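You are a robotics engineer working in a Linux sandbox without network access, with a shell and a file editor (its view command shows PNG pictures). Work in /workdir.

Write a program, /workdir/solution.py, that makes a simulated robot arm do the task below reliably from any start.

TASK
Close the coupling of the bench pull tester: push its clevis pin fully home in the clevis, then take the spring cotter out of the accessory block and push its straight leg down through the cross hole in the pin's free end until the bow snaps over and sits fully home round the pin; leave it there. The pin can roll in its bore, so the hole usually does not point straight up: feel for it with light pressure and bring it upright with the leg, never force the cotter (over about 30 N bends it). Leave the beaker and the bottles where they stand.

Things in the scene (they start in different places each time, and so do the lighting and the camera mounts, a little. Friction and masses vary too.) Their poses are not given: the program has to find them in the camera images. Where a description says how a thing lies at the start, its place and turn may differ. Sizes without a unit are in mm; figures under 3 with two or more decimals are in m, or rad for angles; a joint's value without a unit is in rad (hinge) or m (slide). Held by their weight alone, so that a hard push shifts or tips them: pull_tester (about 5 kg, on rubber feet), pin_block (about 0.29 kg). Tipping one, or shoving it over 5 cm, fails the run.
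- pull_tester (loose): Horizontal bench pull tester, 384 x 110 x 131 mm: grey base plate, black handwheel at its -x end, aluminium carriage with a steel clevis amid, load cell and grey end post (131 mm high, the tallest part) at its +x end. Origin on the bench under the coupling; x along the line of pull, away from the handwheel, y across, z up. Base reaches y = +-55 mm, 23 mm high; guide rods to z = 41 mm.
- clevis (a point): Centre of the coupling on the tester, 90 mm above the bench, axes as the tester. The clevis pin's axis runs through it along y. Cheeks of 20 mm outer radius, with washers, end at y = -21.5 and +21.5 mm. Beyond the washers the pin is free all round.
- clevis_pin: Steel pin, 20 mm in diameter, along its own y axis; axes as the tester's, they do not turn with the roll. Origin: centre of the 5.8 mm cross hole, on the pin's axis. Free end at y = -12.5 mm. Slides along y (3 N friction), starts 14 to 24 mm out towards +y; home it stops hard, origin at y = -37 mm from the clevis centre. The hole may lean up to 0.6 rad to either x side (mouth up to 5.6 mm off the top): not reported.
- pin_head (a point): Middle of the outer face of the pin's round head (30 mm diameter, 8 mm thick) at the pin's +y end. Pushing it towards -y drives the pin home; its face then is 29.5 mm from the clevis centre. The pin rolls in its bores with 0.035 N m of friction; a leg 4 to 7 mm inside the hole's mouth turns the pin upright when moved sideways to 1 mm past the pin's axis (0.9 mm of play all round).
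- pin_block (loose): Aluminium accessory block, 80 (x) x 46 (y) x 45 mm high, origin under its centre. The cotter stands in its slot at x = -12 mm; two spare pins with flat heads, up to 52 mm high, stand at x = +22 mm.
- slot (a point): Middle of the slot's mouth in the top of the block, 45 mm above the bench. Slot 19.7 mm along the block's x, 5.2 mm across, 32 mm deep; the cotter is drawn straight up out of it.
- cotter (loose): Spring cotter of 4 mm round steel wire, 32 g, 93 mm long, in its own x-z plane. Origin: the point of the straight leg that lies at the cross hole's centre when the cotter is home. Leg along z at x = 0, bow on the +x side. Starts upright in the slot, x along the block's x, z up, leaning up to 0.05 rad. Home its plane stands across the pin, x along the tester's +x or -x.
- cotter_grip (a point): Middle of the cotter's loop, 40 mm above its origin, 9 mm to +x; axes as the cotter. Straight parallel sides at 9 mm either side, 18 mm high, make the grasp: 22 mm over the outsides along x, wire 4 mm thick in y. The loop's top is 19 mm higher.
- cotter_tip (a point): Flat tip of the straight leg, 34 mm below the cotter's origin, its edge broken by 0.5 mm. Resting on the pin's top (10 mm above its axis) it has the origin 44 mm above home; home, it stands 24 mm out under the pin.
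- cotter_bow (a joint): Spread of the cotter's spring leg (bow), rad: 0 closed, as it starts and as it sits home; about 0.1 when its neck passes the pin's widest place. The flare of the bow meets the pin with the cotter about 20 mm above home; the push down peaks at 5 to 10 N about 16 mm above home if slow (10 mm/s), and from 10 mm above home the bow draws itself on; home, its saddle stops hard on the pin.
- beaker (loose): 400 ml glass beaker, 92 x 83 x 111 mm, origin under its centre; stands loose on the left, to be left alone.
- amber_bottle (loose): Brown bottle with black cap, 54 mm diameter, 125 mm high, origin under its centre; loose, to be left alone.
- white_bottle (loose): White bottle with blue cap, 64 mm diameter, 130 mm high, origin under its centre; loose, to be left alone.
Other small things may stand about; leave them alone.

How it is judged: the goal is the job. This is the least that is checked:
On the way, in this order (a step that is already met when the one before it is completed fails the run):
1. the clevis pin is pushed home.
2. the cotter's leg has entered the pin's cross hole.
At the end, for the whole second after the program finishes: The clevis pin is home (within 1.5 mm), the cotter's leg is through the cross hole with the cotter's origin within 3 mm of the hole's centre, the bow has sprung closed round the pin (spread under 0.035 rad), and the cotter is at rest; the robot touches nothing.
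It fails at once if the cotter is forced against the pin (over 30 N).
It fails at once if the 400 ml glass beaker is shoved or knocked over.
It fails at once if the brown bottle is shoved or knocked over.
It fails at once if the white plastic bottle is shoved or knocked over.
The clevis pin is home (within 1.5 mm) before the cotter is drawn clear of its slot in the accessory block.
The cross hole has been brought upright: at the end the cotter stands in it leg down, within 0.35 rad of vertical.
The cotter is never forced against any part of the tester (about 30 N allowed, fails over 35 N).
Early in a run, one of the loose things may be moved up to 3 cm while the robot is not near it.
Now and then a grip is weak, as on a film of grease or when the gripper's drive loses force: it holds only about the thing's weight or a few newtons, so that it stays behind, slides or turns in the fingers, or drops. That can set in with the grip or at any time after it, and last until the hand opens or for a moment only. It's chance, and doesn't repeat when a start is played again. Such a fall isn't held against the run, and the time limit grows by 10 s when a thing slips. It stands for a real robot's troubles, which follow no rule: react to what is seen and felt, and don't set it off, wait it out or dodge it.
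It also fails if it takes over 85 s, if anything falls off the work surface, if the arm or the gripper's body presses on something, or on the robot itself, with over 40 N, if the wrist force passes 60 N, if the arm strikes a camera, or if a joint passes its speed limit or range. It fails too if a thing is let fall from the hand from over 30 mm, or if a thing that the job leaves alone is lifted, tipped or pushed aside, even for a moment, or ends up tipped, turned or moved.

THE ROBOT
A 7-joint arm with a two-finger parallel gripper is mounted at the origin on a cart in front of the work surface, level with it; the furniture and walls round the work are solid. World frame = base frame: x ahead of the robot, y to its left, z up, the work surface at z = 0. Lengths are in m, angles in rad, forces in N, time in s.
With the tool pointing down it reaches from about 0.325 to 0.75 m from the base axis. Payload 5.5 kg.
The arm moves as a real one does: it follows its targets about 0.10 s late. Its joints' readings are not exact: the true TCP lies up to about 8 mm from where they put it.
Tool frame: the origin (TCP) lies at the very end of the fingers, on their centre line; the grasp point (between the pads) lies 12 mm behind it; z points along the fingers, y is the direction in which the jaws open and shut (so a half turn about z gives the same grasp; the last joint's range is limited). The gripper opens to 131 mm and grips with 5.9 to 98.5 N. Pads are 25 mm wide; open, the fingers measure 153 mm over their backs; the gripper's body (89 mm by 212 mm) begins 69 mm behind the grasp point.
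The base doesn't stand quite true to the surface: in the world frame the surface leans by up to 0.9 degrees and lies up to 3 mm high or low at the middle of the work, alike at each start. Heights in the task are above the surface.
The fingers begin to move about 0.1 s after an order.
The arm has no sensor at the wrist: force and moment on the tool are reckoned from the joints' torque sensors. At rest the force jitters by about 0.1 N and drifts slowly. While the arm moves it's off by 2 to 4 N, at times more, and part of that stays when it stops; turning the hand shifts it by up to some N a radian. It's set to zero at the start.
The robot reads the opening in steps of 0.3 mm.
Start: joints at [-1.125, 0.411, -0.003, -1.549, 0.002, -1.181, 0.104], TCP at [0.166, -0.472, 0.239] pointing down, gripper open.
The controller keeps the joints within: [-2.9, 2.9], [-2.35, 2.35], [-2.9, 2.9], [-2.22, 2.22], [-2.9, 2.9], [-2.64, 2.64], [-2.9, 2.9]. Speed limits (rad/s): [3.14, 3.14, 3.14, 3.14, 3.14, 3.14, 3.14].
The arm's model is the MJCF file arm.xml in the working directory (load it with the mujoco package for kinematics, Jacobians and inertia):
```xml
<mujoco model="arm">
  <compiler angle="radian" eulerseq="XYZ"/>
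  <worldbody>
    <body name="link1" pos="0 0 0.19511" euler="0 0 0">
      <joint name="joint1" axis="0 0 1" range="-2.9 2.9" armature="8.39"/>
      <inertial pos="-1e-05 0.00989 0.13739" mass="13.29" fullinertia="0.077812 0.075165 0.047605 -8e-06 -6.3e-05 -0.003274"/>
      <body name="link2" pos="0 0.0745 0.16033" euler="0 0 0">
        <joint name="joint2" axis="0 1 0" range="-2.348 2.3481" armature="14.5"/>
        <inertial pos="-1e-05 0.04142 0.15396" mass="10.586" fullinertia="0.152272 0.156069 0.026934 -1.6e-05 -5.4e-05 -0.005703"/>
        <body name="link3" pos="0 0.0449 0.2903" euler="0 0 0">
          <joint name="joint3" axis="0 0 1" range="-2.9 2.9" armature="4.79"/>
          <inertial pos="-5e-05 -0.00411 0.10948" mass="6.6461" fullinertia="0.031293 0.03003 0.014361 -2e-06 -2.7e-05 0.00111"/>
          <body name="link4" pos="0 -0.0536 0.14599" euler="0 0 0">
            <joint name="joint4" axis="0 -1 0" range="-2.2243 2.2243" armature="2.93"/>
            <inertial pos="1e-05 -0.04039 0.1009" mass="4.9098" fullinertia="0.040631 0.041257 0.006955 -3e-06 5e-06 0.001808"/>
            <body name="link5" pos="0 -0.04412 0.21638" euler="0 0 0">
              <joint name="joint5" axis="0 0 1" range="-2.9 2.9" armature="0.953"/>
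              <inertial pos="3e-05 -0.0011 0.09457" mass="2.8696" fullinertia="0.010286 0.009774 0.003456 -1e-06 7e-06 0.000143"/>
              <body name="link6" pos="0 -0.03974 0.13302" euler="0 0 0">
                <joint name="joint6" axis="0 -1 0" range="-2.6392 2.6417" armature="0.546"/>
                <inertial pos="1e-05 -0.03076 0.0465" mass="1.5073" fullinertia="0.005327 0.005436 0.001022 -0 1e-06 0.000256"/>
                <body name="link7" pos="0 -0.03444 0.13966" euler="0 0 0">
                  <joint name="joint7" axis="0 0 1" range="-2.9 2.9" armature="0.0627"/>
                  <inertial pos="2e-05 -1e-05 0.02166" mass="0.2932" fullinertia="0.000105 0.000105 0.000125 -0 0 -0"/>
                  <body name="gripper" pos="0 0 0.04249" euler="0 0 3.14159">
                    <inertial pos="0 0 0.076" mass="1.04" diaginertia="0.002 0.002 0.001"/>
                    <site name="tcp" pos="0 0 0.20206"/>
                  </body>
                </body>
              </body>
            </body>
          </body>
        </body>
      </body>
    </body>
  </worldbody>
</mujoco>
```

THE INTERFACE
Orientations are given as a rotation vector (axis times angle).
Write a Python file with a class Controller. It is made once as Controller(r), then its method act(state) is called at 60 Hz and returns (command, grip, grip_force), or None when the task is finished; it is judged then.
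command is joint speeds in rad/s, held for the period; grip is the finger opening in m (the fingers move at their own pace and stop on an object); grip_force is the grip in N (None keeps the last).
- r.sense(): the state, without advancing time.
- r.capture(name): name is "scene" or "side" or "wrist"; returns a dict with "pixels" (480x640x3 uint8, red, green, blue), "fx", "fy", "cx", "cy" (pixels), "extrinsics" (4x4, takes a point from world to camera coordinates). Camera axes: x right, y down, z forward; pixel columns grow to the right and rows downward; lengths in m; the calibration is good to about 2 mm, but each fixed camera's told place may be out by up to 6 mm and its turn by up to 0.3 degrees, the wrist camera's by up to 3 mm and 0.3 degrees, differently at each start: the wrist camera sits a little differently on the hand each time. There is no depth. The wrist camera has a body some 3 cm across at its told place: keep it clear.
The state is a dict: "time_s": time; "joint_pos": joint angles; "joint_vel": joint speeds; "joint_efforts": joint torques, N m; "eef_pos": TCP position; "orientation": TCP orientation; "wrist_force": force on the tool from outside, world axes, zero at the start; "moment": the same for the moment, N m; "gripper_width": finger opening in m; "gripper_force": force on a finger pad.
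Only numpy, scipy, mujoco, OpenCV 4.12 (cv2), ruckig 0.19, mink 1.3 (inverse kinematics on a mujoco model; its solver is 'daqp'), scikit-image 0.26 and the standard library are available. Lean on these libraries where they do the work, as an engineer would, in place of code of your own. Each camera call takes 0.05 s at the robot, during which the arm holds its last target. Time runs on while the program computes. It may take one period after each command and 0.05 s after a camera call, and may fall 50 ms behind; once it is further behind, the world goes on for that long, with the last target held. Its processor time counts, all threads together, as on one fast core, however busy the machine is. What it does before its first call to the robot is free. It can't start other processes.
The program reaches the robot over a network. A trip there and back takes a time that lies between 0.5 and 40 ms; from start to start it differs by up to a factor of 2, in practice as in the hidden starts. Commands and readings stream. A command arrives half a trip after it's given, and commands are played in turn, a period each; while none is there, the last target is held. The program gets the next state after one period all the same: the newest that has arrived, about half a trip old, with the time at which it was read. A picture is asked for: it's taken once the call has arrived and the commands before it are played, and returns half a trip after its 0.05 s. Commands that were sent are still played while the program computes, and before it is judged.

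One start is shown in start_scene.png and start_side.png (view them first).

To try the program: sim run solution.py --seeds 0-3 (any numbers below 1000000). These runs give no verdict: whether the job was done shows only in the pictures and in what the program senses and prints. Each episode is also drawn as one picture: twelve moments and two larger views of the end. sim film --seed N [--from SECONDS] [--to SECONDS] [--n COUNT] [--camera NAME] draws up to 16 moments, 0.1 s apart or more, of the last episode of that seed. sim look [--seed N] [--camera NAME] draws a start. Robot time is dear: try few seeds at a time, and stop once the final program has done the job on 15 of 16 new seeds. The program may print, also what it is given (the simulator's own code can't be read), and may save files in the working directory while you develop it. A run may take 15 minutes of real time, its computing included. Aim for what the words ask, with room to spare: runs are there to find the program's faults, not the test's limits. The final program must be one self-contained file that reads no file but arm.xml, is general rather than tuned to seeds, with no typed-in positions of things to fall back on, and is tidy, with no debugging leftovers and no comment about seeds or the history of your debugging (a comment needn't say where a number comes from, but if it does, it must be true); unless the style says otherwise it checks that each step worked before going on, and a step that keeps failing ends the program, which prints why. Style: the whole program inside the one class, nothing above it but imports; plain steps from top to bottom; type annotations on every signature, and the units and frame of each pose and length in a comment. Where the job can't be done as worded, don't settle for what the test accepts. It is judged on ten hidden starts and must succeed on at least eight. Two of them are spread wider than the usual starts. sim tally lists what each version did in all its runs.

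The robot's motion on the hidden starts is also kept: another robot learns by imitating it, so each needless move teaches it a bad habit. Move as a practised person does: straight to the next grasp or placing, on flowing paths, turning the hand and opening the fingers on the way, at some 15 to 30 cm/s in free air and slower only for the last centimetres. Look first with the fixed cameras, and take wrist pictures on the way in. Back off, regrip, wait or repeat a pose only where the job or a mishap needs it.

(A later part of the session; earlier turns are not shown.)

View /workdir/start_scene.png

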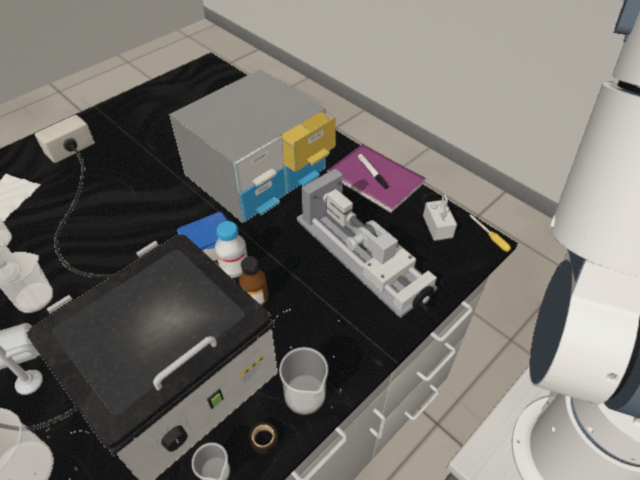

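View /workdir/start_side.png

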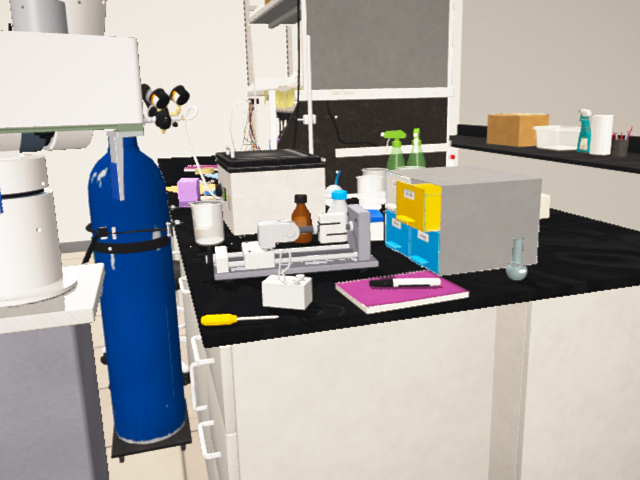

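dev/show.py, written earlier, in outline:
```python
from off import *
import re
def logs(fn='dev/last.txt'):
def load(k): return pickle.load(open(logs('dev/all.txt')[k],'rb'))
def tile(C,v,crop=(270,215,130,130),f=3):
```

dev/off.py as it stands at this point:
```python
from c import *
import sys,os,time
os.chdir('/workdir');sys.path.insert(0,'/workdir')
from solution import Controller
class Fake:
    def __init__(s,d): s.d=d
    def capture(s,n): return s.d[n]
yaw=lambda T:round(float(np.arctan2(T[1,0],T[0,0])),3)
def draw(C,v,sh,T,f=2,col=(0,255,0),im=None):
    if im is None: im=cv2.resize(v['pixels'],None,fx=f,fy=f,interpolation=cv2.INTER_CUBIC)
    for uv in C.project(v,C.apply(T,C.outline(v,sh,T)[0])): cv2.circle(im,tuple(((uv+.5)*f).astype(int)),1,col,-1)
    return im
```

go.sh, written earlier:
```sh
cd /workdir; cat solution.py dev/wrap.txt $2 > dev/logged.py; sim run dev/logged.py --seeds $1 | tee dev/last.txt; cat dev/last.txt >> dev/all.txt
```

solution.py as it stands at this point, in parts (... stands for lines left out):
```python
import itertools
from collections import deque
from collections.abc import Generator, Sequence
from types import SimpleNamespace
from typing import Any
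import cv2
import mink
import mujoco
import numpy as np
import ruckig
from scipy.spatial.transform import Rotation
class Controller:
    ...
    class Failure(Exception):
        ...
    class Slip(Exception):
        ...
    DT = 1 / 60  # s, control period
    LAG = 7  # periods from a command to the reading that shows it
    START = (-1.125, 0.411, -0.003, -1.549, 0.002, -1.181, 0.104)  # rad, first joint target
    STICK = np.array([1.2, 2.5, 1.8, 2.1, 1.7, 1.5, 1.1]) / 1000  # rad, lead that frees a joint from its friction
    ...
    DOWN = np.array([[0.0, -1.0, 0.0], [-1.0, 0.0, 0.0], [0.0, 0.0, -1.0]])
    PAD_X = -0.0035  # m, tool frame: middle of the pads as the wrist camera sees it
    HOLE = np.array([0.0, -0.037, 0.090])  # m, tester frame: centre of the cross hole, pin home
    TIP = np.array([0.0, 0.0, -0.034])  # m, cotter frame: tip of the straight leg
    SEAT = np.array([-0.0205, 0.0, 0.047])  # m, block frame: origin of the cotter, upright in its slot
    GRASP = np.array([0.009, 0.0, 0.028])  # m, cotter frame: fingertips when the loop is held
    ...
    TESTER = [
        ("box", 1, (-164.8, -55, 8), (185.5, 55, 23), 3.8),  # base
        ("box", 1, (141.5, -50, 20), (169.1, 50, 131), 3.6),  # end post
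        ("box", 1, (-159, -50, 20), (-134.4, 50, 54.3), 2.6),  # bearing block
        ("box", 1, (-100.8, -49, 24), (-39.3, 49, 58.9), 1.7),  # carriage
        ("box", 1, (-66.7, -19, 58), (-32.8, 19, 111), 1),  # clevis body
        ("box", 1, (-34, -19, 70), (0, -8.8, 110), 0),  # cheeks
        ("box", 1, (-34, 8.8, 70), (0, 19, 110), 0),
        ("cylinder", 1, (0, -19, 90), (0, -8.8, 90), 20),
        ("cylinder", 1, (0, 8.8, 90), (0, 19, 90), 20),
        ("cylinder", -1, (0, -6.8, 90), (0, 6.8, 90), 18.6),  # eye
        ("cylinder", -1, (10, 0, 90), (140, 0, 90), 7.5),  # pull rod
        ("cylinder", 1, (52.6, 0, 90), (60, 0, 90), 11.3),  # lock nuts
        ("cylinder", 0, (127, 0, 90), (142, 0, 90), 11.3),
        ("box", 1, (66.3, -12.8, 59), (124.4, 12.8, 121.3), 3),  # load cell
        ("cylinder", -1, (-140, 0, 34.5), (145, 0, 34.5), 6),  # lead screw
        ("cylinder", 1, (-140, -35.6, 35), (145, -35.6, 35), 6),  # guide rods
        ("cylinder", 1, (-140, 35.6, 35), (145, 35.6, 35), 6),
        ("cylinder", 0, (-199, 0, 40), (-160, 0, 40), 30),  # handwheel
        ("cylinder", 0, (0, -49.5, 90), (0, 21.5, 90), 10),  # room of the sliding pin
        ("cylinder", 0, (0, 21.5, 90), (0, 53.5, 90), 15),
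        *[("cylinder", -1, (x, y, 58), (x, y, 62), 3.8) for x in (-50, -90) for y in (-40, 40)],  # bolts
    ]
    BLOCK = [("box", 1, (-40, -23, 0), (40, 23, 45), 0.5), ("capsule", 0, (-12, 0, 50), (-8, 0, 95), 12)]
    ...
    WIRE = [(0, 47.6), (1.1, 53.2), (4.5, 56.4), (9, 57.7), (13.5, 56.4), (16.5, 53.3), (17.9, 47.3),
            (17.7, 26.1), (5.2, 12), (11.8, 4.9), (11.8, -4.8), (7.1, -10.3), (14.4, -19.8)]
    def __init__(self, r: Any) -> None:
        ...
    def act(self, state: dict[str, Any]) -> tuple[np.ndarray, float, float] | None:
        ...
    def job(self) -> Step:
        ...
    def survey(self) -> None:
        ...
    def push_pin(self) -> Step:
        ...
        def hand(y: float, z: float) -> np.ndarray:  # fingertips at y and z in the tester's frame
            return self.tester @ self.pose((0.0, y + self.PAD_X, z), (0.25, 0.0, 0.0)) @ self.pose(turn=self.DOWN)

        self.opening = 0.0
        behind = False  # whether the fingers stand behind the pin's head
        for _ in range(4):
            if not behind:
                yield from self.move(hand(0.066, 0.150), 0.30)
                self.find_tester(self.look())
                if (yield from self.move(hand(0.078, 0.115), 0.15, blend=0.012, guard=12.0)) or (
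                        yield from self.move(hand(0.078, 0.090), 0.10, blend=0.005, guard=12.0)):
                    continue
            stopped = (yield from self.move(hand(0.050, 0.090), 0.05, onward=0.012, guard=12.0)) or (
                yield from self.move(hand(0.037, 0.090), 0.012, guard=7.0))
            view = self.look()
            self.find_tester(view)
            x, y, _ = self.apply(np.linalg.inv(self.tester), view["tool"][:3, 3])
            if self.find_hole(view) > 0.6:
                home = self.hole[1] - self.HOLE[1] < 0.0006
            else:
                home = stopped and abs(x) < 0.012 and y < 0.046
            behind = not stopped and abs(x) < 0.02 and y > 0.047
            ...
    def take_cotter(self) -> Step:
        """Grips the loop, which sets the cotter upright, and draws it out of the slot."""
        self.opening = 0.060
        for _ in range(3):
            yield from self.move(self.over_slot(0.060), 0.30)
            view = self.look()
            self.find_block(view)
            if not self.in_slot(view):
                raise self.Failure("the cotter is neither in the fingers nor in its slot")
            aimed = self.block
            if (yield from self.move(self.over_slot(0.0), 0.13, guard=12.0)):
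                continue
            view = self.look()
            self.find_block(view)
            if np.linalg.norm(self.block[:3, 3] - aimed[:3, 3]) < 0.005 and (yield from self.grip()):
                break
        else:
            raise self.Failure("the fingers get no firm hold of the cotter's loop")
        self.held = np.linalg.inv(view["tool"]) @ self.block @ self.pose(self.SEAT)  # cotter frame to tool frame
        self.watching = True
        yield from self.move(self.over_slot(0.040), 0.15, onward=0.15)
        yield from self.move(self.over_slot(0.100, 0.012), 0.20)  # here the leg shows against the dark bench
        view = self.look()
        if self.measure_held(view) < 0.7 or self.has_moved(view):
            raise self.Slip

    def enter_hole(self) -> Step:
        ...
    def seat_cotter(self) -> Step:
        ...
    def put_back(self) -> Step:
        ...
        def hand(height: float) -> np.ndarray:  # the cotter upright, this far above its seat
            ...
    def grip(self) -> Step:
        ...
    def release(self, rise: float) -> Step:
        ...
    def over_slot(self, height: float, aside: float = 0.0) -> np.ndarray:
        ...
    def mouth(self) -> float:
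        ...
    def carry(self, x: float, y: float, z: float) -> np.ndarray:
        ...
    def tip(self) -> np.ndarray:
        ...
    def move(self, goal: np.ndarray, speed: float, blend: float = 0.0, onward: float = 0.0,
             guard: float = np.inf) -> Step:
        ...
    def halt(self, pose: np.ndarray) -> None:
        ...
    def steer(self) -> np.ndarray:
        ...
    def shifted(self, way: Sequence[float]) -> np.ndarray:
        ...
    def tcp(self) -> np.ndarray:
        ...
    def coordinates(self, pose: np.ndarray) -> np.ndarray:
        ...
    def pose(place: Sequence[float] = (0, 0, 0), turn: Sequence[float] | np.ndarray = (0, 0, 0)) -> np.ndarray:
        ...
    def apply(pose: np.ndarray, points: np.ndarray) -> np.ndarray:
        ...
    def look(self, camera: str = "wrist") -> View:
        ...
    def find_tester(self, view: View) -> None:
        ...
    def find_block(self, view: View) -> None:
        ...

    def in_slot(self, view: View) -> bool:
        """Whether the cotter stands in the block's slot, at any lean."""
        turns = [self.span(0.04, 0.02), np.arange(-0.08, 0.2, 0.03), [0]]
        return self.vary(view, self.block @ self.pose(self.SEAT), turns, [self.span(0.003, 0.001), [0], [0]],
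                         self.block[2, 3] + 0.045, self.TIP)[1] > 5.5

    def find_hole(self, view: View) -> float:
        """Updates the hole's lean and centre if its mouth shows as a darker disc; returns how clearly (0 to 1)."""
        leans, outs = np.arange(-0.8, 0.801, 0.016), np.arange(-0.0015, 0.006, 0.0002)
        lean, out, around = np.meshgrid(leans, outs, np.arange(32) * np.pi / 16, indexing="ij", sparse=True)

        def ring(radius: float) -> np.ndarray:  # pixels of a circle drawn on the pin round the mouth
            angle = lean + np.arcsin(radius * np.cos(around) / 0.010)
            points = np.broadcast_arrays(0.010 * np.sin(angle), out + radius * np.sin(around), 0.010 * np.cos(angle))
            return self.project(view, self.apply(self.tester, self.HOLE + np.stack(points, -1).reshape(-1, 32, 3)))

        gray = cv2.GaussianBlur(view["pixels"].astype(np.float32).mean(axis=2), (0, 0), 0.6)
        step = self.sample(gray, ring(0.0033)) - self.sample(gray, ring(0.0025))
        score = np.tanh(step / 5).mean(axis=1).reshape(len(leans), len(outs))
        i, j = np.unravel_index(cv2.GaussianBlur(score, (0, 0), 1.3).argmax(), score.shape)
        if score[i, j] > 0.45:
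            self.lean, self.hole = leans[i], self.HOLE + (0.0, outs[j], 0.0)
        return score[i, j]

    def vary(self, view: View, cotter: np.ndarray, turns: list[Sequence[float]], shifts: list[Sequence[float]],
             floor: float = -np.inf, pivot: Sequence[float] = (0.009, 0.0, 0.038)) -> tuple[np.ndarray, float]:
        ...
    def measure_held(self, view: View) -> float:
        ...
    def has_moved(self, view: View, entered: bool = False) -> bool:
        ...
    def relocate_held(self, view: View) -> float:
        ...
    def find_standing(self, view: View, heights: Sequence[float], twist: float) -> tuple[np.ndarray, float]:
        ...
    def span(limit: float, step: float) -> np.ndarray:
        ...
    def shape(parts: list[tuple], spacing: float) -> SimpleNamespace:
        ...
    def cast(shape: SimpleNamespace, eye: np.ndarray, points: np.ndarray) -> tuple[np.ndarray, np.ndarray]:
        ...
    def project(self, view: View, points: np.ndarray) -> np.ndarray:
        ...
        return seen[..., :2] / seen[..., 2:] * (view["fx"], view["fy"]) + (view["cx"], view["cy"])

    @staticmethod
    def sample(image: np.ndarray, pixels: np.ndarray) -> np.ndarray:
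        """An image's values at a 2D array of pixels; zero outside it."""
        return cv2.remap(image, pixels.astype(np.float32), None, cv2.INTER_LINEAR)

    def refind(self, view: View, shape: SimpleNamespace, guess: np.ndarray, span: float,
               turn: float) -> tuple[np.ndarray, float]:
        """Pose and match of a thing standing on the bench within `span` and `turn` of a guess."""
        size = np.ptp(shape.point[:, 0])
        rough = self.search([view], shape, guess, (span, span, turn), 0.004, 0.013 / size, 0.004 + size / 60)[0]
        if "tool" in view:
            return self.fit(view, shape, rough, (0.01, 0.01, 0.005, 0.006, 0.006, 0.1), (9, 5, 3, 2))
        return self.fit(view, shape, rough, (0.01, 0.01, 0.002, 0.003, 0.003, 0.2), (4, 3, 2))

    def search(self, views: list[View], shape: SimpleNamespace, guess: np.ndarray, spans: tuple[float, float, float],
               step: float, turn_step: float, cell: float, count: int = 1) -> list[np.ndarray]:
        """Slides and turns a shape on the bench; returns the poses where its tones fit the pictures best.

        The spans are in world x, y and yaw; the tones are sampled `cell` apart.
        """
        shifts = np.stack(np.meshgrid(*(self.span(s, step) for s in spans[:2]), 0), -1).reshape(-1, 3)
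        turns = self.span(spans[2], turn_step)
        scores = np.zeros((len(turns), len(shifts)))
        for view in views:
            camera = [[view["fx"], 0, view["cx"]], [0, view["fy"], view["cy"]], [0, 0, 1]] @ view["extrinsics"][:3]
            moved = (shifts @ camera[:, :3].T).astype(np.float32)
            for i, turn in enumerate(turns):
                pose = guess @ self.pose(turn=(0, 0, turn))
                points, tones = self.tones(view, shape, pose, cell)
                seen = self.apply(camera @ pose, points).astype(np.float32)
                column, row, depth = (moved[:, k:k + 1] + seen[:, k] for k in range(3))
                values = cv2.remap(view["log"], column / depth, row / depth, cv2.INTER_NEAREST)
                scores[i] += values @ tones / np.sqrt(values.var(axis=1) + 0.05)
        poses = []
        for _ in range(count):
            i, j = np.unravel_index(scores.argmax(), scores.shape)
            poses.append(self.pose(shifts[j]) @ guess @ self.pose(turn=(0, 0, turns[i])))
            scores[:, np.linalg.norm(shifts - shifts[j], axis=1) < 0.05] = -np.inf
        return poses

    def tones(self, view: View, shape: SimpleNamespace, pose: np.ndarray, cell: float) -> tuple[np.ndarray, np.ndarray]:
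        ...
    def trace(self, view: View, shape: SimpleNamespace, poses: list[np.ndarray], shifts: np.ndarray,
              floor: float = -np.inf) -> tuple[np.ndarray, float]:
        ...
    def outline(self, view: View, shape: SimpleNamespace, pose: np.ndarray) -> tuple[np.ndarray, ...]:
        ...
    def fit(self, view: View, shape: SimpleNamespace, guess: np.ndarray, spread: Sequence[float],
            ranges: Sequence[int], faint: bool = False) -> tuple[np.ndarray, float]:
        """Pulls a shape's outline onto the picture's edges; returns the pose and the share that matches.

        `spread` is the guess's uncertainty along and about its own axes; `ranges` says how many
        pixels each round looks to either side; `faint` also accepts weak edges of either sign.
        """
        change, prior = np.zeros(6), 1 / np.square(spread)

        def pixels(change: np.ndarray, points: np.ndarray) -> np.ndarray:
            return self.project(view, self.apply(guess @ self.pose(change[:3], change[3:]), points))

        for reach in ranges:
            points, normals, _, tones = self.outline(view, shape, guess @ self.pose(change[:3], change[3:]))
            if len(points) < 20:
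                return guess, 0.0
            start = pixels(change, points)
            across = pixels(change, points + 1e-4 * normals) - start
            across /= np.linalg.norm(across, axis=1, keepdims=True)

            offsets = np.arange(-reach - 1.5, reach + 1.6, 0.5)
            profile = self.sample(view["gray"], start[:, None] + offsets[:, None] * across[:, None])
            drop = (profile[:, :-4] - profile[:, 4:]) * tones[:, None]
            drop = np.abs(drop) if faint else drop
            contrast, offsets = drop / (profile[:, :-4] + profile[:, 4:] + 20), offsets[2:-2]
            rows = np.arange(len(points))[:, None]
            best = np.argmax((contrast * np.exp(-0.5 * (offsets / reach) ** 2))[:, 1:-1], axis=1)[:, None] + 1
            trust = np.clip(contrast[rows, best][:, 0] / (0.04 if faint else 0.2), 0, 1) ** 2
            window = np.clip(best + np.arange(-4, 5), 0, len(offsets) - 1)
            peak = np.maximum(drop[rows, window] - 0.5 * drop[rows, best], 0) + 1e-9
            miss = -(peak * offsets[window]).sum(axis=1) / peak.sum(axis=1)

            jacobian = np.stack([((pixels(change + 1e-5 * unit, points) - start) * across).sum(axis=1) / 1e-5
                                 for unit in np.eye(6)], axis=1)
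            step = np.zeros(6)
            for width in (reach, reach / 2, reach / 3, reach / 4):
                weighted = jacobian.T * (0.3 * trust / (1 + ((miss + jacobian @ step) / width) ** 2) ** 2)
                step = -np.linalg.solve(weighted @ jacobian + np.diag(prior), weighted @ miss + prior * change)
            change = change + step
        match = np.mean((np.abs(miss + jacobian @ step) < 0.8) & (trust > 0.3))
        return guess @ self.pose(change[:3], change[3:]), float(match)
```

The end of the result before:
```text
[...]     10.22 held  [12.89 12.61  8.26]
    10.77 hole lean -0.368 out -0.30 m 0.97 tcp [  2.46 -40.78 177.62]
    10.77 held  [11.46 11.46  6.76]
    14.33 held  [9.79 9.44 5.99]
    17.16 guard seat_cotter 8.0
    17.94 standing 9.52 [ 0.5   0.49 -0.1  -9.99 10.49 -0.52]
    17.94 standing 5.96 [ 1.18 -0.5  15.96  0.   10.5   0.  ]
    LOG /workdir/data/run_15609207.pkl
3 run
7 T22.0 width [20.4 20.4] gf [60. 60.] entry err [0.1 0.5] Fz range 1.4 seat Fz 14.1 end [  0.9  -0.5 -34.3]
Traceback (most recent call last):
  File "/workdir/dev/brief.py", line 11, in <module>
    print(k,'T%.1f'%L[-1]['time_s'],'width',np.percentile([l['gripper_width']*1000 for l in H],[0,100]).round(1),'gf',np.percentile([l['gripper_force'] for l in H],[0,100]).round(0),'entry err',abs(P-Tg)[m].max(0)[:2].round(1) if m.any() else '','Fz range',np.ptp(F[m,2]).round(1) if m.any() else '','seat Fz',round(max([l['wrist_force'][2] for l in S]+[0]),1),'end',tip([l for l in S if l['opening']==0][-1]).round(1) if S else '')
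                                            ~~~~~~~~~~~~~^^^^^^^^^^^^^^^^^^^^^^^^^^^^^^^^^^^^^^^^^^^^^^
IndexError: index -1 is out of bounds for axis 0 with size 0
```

```bash
cd /workdir; python - <<'E'
s=open('solution.py').read()
def between(a,b,new):
    global s
    i=s.index(a);j=s.index(b,i);s=s[:i]+new+s[j:]
between("    def refind(","    def search(",'''    def refind(self, view: View, shape: SimpleNamespace, guess: np.ndarray, span: float,
               turn: float) -> tuple[np.ndarray, float]:
        """Pose and match of a thing standing on the bench within `span` and `turn` of a guess."""
        size = np.ptp(shape.point[:, 0])
        if "tool" not in view:
            rough = self.search([view], shape, guess, (span, span, turn), 0.004, 0.013 / size, 0.004 + size / 60)[0]
            return self.fit(view, shape, rough, (0.01, 0.01, 0.002, 0.003, 0.003, 0.2), (4, 3, 2))

        def refined(rough: np.ndarray) -> tuple[np.ndarray, float]:
            return self.fit(view, shape, rough, (0.01, 0.01, 0.005, 0.006, 0.006, 0.1), (9, 5, 3, 2))

        found = refined(guess)
        if found[1] < 0.88:
            rough = self.search([view], shape, guess, (span, span, turn), 0.004, 0.013 / size, 0.006)[0]
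            found = max(found, refined(rough), key=lambda candidate: candidate[1])
        if found[1] < 0.8:  # a long thing's place along its length shows least
            others = [refined(found[0] @ self.pose((x, 0.0, 0.0))) for x in (-0.014, -0.007, 0.007, 0.014)]
            found = max(found, *others, key=lambda candidate: candidate[1])
        return found

''')
open('solution.py','w').write(s)
w=open('dev/wrap.txt').read()
w=w.replace("%(s.lean,o*1000,r)","%(s.lean or 0,o*1000,r)").replace("(s.lean,o)","(s.lean or 0,o)")
a=w.index("    def fit(");b=w.index("    def find_hole")
w=w[:a]+'''    def refind(s,view,shape,*a):
        T,m=super().refind(view,shape,*a);n='tester' if shape is s.tester_shape else 'block'
        view['fits'].append((n,T,m))
        if 'tool' in view: s.say(n,'%.2f'%m,s.six(np.linalg.inv(getattr(s,n))@T))
        return T,m
    def measure_held(s,v):
        m=super().measure_held(v); s.say('cotter %.2f'%m,s.six(s.pose(turn=s.DOWN.T)@s.held@s.pose(s.TIP))); return m
'''+w[b:]
open('dev/wrap.txt','w').write(w)
E
cd dev; cat > refind_test.py <<'E'
from show import *
import re
C=Controller(None);rng=np.random.default_rng(1);R={}
for fn in sorted(glob.glob('data/run_*.pkl')):
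    d=pickle.load(open(fn,'rb'));C.mount=d['mount']
    for v0 in d['V']:
        if 'tool' not in v0: continue
        for n,T,m in v0['fits']:
            if n not in('tester','block'): continue
            C.robot=Fake({'wrist':v0});C.state=v0['state'];v=C.look();sh=getattr(C,n+'_shape')
            setattr(C,n,T)
            try: getattr(C,'find_'+n)(v)
            except C.Failure: print('fail',fn,v0['t']);continue
            T=getattr(C,n);m=C.refind(v,sh,T,.04,.1)[1]
            key=(n,v0['where'],'low' if v0['tool'][2,3]<.11 else 'high')
            for r in (.003,.008,.015,.03,.038):
                a=rng.uniform(0,6.28);t=time.time();setattr(C,n,T@C.pose((r*np.cos(a),r*np.sin(a),rng.normal()*.001),(0,0,rng.uniform(-.08,.08)*(r>.01))))
                try: getattr(C,'find_'+n)(v)
                except C.Failure: pass
                P=[0,-.037,.1] if n=='tester' else [-.012,0,.045]
                e=np.linalg.norm(C.apply(getattr(C,n),np.array(P))-C.apply(T,np.array(P)))*1000
                R.setdefault(key,[]).append((e,m,time.time()-t))
                if e>1: print(key,fn,v0['t'],r,round(e,1),round(m,2))
for k,r in R.items(): r=np.array(r);print(k,len(r),'err',np.percentile(r[:,0],[50,95,100]).round(2),'match',np.percentile(r[:,1],[0,10,50]).round(2),'t',np.percentile(r[:,2],[50,100]).round(3))
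E
OMP_NUM_THREADS=1 python refind_test.py
```

```text
('tester', 'push_pin', 'high') data/run_14511364.pkl 2.675 0.038 9.1 0.85
('tester', 'push_pin', 'high') 95 err [0.03 0.1  9.06] match [0.85 0.88 0.94] t [0.076 0.142]
('tester', 'push_pin', 'low') 95 err [0.01 0.02 0.08] match [0.88 0.9  0.92] t [0.082 0.159]
('block', 'take_cotter', 'high') 95 err [0.05 0.11 0.15] match [0.94 0.97 1.  ] t [0.01  0.033]
('block', 'take_cotter', 'low') 90 err [0.04 0.07 0.11] match [0.93 0.98 0.98] t [0.011 0.019]
('tester', 'enter_hole', 'high') 100 err [0.01 0.08 0.09] match [0.77 0.86 0.91] t [0.071 0.141]
('tester', 'seat_cotter', 'high') 70 err [0.01 0.06 0.08] match [0.84 0.88 0.94] t [0.072 0.103]
('block', 'put_back', 'high') 10 err [0.39 0.82 0.88] match [0.92 0.92 0.94] t [0.009 0.01 ]
```

```bash
cd /workdir; python - <<'E'
s=open('solution.py').read()
s=s.replace('''        match = np.mean((np.abs(miss + jacobian @ step) < 0.8) & (trust > 0.3))
''','''        matched = (np.abs(miss + jacobian @ step) < 0.8) & (trust > 0.3)
        ends = np.abs(normals[:, 0]) > 0.7  # edges that face along x count half, however few they are
        match = np.mean([matched[group].mean() for group in (ends, ~ends) if group.any()])
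''')
s=s.replace("if found[1] < 0.88:","if found[1] < 0.82:").replace("abs(x) < 0.02 and y > 0.047","abs(x) < 0.02 and y > 0.038").replace("self.HOLE[1] < 0.0006","self.HOLE[1] < 0.0002").replace("if found[1] < 0.8:","if found[1] < 0.75:")
open('solution.py','w').write(s)
E
cd dev; sed -i 's/default_rng(1)/default_rng(int(sys.argv[1]))/' refind_test.py; export OMP_NUM_THREADS=1; python refind_test.py 1 & python refind_test.py 2 > t2.txt & python held_test.py | grep -E "first|reloc" > t3.txt; wait; cat t2.txt t3.txt
cat > survey_test.py <<'E'
from off import *
class C2(Controller):
    def refind(s,*a):
        r=super().refind(*a);s.m.append(round(r[1],2));return r
C=C2(None)
for s in starts():
    C.robot=Fake(s);C.state=s['state'];C.m=[];C.survey();m=np.array(C.m[1:]).reshape(-1,2).sum(1)
    print(C.tester[:2,3],yaw(C.tester),C.block[:2,3],yaw(C.block),C.m[0],np.sort(m)[-2:])
E
python survey_test.py
```

```text
('tester', 'push_pin', 'high') data/run_14511364.pkl 2.675 0.038 9.1 0.83
('tester', 'push_pin', 'high') 95 err [0.03 0.1  9.06] match [0.83 0.85 0.92] t [0.074 0.134]
('tester', 'push_pin', 'low') 95 err [0.01 0.02 0.08] match [0.81 0.83 0.85] t [0.08  0.136]
('block', 'take_cotter', 'high') 95 err [0.05 0.11 0.15] match [0.95 0.97 1.  ] t [0.01  0.017]
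('block', 'take_cotter', 'low') 90 err [0.04 0.07 0.11] match [0.93 0.97 0.97] t [0.01  0.015]
('tester', 'enter_hole', 'high') 100 err [0.02 0.09 0.12] match [0.73 0.81 0.9 ] t [0.07  0.148]
('tester', 'seat_cotter', 'high') 70 err [0.01 0.06 0.08] match [0.79 0.86 0.93] t [0.07  0.094]
('block', 'put_back', 'high') 10 err [0.39 0.82 0.88] match [0.94 0.94 0.96] t [0.008 0.009]
('block', 'put_back', 'high') data/run_14866888.pkl 15.15 0.015 1.0 0.97
('tester', 'push_pin', 'high') 95 err [0.03 0.1  0.12] match [0.83 0.85 0.92] t [0.072 0.092]
('tester', 'push_pin', 'low') 95 err [0.01 0.03 0.08] match [0.81 0.83 0.85] t [0.076 0.14 ]
('block', 'take_cotter', 'high') 95 err [0.06 0.11 0.16] match [0.95 0.97 1.  ] t [0.01  0.014]
('block', 'take_cotter', 'low') 90 err [0.04 0.07 0.1 ] match [0.93 0.97 0.97] t [0.01  0.024]
('tester', 'enter_hole', 'high') 100 err [0.02 0.09 0.14] match [0.73 0.81 0.9 ] t [0.069 0.134]
('tester', 'seat_cotter', 'high') 70 err [0.01 0.07 0.37] match [0.79 0.86 0.93] t [0.065 0.093]
('block', 'put_back', 'high') 10 err [0.3 0.9 1. ] match [0.94 0.94 0.96] t [0.01  0.011]
0 first 0.91 0.07s; reloc 0.94 0.70s [-0.4  1.1 -4.3 -1.  -0.1 -0.1]
1 first 0.78 0.06s; reloc 0.82 0.65s [-0.1  0.6 -2.1 -0.5  0.  -1.2]
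2 first 0.96 0.06s; reloc 0.97 0.67s [-0.1  0.3 -1.5 -0.4 -0.   0.4]
3 first 0.96 0.06s; reloc 0.95 0.68s [ 0.1 -0.2  1.   0.3 -0.   0. ]
4 first 0.97 0.07s; reloc 0.97 0.62s [-0.1  0.3 -0.9 -0.1  0.1  0.2]
5 first 0.97 0.07s; reloc 0.98 0.66s [-0.1  0.2 -1.  -0.3 -0.   0.4]
6 first 0.98 0.07s; reloc 0.97 0.69s [-0.1  0.2 -0.5  0.   0.   0. ]
7 first 0.97 0.07s; reloc 0.97 0.64s [-0.   0.1 -0.5 -0.1 -0.   0.5]
8 first 0.96 0.07s; reloc 0.98 0.71s [-0.1  0.3 -1.1 -0.2  0.   0.7]
10 first 0.97 0.07s; reloc 0.97 0.66s [-0.1  0.4 -1.3 -0.2  0.  -0. ]
11 first 0.97 0.06s; reloc 0.98 0.64s [-0.1  0.4 -1.6 -0.4  0.   0.3]
12 first 0.95 0.06s; reloc 0.97 0.66s [-0.1  0.4 -1.8 -0.4 -0.   1. ]
[ 0.5042 -0.0083] -0.241 [ 0.5574 -0.15  ] 0.533 0.89 [0.88 1.85]
[ 0.5429 -0.0678] 0.224 [ 0.5188 -0.2028] -0.226 0.87 [0.8  1.62]
[ 0.5012 -0.0666] -0.059 [ 0.4273 -0.2023] -0.353 0.88 [0.91 1.79]
[ 0.5358 -0.0131] -0.204 [ 0.5216 -0.247 ] 0.202 0.86 [0.96 1.84]
[ 0.5465 -0.0567] -0.2 [ 0.4941 -0.2118] 0.002 0.79 [0.68 1.84]
[ 0.5026 -0.0267] -0.1 [ 0.4635 -0.2961] 0.51 0.85 [1.02 1.67]
[0.5815 0.0206] -0.056 [ 0.4135 -0.2507] -0.151 0.88 [0.75 1.78]
[0.5621 0.0312] -0.137 [ 0.4272 -0.2454] -0.217 0.71 [0.61 1.82]
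[ 0.5051 -0.0713] 0.145 [ 0.494  -0.2669] -0.116 0.87 [0.9  1.92]
[ 0.4951 -0.0194] 0.14 [ 0.4806 -0.1676] -0.166 0.9 [0.82 1.71]
[ 0.5672 -0.0677] -0.177 [ 0.4482 -0.2091] 0.756 0.87 [0.82 1.87]
[ 0.5647 -0.0921] -0.23 [ 0.5246 -0.3061] -0.096 0.88 [0.95 1.71]
[ 0.4937 -0.0487] -0.159 [ 0.4084 -0.2234] 0.532 0.87 [0.73 1.86]
[ 0.5811 -0.0864] -0.117 [ 0.4694 -0.2983] 0.505 0.9 [1.09 1.71]
[0.5356 0.0373] 0.182 [ 0.5442 -0.1346] 0.503 0.93 [0.77 1.95]
[0.5405 0.1033] -0.229 [ 0.4641 -0.2607] 0.706 0.8 [1.03 1.92]
```

```bash
cd /workdir; sed -i 's/self.measure_held(view) < 0.7/self.measure_held(view) < 0.6/' solution.py
cat > dev/t_twist.txt <<'E'

class Controller(Controller):
    """first grasp twisted, pitched and high; the drive then weakens during the descent until the hand opens"""
    first=True
    def over_slot(s,h,a=0.0):
        T=super().over_slot(h,a)
        if s.first and h<0.05:
            T=T@s.pose((0,0,-.012),(0,0.12,0.33))@s.pose((0,0,.007))
        return T
    def put_back(s):
        s.first=False; yield from super().put_back()
    def act(s,st):
        r=super().act(st)
        if r and s.first and s.precise: s.weak=True
        if r and r[1]>0: s.weak=False
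        return r and (r[0],r[1],11. if getattr(s,'weak',0) else r[2])
E
cat > dev/t_seat.txt <<'E'

class Controller(Controller):
    """cotter left behind on the first lift; later the drive weakens during the roll until the hand opens"""
    n=0;done=False;weak=False
    def act(s,st):
        r=super().act(st)
        if not r: return r
        if s.watching and s.n==0: s.n=1;s.t0=st['time_s']
        if s.n==1:
            if st['time_s']-s.t0>.7: s.n=2
            elif st['time_s']-s.t0>.12: return r[0],.034,r[2]
        if s.where=='enter_hole' and not s.done and s.tip()[2]<.006: s.weak=s.done=True
        if r[1]>0: s.weak=False
        return r[0],r[1],6. if s.weak else r[2]
E
bash dev/go.sh 9 dev/t_twist.txt | grep -v picture; bash dev/go.sh 12 dev/t_seat.txt | grep -v picture; cd dev; python show.py 9 12
python - <<'E'
from show import *
C=Controller(None);d=pickle.load(open('data/run_14511364.pkl','rb'));C.mount=d['mount'];v0=[v for v in d['V'] if 'tool' in v][0]
C.robot=Fake({'wrist':v0});C.state=v0['state'];v=C.look();T=v0['fits'][0][1]
for x in range(-15,16,3):
    P,m=C.fit(v,C.tester_shape,T@C.pose((x/1000,0,0)),(0.01, 0.01, 0.005, 0.006, 0.006, 0.1), (9, 5, 3, 2));print(x,(np.linalg.inv(T)@P)[:3,3]*1000,round(m,2))
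E
```

View /workdir/pics/a.png

```text
seed 9: ran (39.31 s, 1.94 s of it while the program computed)
  peaks (forces smoothed over 0.04 s; joint_speed as a share of its limit): {'wrist_N': 14.36, 'joint_speed': 0.41}
  printed:
    2.76 tester 0.88 [19.93  9.16 -0.35  0.59  0.85 -0.38]
    4.86 guard push_pin 7.0
    4.86 tester 0.87 [-0.04  0.16  0.59  0.2   0.13  0.03]
    4.86 hole lean 0.480 out -0.30 m 1.00 tcp [-0.26 42.57 89.2 ]
    6.54 block 0.99 [ 4.75  0.91 -0.31  0.04  0.12 -2.45]
    7.36 block 1.00 [ 0.58  1.08 -1.56  0.04  0.1  -0.19]
    8.94 cotter 0.90 [ -9.82  11.93 -68.52   8.6   -1.7   32.06]
    8.94 held  [14.04 14.04  8.76]
    9.87 tester 0.78 [ 2.01  1.87 -1.75  0.45 -0.33  0.14]
    9.87 hole lean 0.352 out 4.50 m 0.83 tcp [ 10.59 -46.61 188.65]
    9.87 held  [11.25 11.25  7.18]
    10.07 SLIP 10.889294722583145 0.019584
    10.99 block 0.98 [-5.17 -0.41  1.66  0.09  0.06  3.7 ]
    10.99 relocated 0.87 [-10.92  11.48 -70.09   8.25  -0.38  38.01]
    12.47 block 0.94 [ 0.77  0.38 -0.53 -0.    0.04 -0.05]
    12.47 held  [13.83 13.74  8.63]
    17.87 block 1.00 [-1.73 -0.53  0.36  0.03  0.03  0.35]
    18.65 block 0.96 [-0.17 -0.09 -0.66  0.03  0.06 -0.16]
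    19.27 SLIP 18.856317101453897 0.021024
    20.40 block 0.98 [-5.92  0.63  1.02  0.03  0.04  4.18]
    20.40 relocated 0.89 [ -7.87   3.04 -66.     0.97  -3.35  14.07]
    21.80 block 0.98 [ 0.21 -0.25 -0.67  0.03  0.02 -0.18]
    21.80 held  [15.12 14.84 10.  ]
    26.98 block 0.99 [-1.07 -0.11  0.41  0.    0.02  0.23]
    27.77 block 0.97 [-0.18 -0.06 -0.59  0.01  0.04 -0.19]
    29.11 cotter 0.97 [ -7.79   4.17 -64.09  -1.43  -3.56   0.1 ]
    29.11 held  [15.42 15.42 12.33]
    30.08 tester 0.84 [-0.72 -0.84  0.92 -0.16  0.03 -0.01]
    30.08 hole lean 0.432 out -0.30 m 0.93 tcp [ 14.61 -35.84 179.28]
    30.08 held  [12.46 12.46  7.32]
    33.67 held  [11.01 11.01  7.24]
    36.98 guard seat_cotter 8.0
    37.77 tester 0.82 [ 0.08 -0.33  0.35 -0.17 -0.05 -0.09]
    37.77 standing 8.61 [ 0.5  -0.5  -0.06 -2.5  14.   -0.17]
    37.77 standing 6.48 [ 2.23 -0.9  15.83  2.5  14.    0.17]
    LOG /workdir/data/run_15800980.pkl
1 run
seed 12: ran (33.47 s, 1.88 s of it while the program computed)
  peaks (forces smoothed over 0.04 s; joint_speed as a share of its limit): {'wrist_N': 13.0, 'joint_speed': 0.56}
  printed:
    2.72 tester 0.87 [-16.93  17.26   0.77   0.93   0.59  -0.7 ]
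    4.82 guard push_pin 7.0
    4.82 tester 0.83 [-0.09 -0.61  0.52  0.1   0.07 -0.02]
    4.82 hole lean -0.256 out -0.30 m 1.00 tcp [-0.09 43.46 89.33]
    6.66 block 1.00 [ 6.44  3.66  1.29  0.15 -0.07  0.36]
    7.44 block 0.97 [-0.32  0.16 -0.52  0.21 -0.09 -0.02]
    8.13 SLIP 21.960574456024915 0.020736
    9.75 block 0.98 [-2.48  4.35  0.61  0.11 -0.04 -4.11]
    10.53 block 0.97 [-0.38 -0.06 -0.5   0.09 -0.04 -0.11]
    11.12 SLIP 18.853453011879537 0.021024
    12.25 block 1.00 [-1.87  0.35  1.11  0.08 -0.04 -0.06]
    12.25 relocated 0.98 [ -5.63   1.13 -66.48  -4.57  -4.24  -0.22]
    13.62 block 0.98 [ 0.07 -0.25 -0.62  0.04  0.02 -0.04]
    13.62 held  [16.78 16.78 12.03]
    18.69 block 0.98 [-0.89  0.16  0.12 -0.01 -0.03  0.09]
    19.47 block 0.97 [-0.36  0.04 -0.55  0.08 -0.03 -0.12]
    20.81 cotter 0.97 [ -8.34   3.45 -63.6   -2.73  -0.66  -0.1 ]
    20.81 held  [16.14 16.14 11.17]
    21.89 tester 0.83 [ 1.65  1.42 -0.37  0.09 -0.06  0.22]
    21.89 hole lean -0.256 out -0.30 m 0.81 tcp [  4.59 -44.65 181.59]
    21.89 held  [10.91 11.07  8.24]
    25.33 standing 8.99 [-0.5 -0.5 24.  -0.   0.  -0. ]
    26.47 tester 0.86 [-0.1  -0.12  0.04 -0.09 -0.05 -0.06]
    26.47 standing 4.95 [ 0.5  -0.5   0.03 -0.   -7.    0.  ]
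    26.47 standing 8.95 [ -2.02   2.28  17.75  -9.98 -13.99   0.7 ]
    31.13 guard seat_cotter 8.0
    31.93 tester 0.88 [-0.04  0.23 -0.12  0.19 -0.06  0.03]
    31.93 standing 7.60 [ 0.5  -0.5  -0.03 -5.   10.5  -0.26]
    31.93 standing 5.66 [ 1.18 -0.8  15.94  5.   10.5   0.26]
    LOG /workdir/data/run_15854377.pkl
1 run
-15 [-16.1564   0.1648  -0.438 ] 0.22
-12 [-9.3231  0.2199 -0.5687] 0.22
-9 [-0.0753  0.1081 -0.1332] 0.82
-6 [-0.0628  0.1207 -0.1609] 0.84
-3 [-0.0615  0.1193 -0.1593] 0.84
0 [-0.0589  0.1185 -0.1557] 0.84
3 [-0.0577  0.1181 -0.1536] 0.84
6 [-0.0573  0.1167 -0.1502] 0.84
9 [ 0.1859  0.4117 -0.9862] 0.53
12 [ 8.8241  0.2686 -0.6703] 0.26
15 [13.9765  0.2325 -0.5907] 0.23
```

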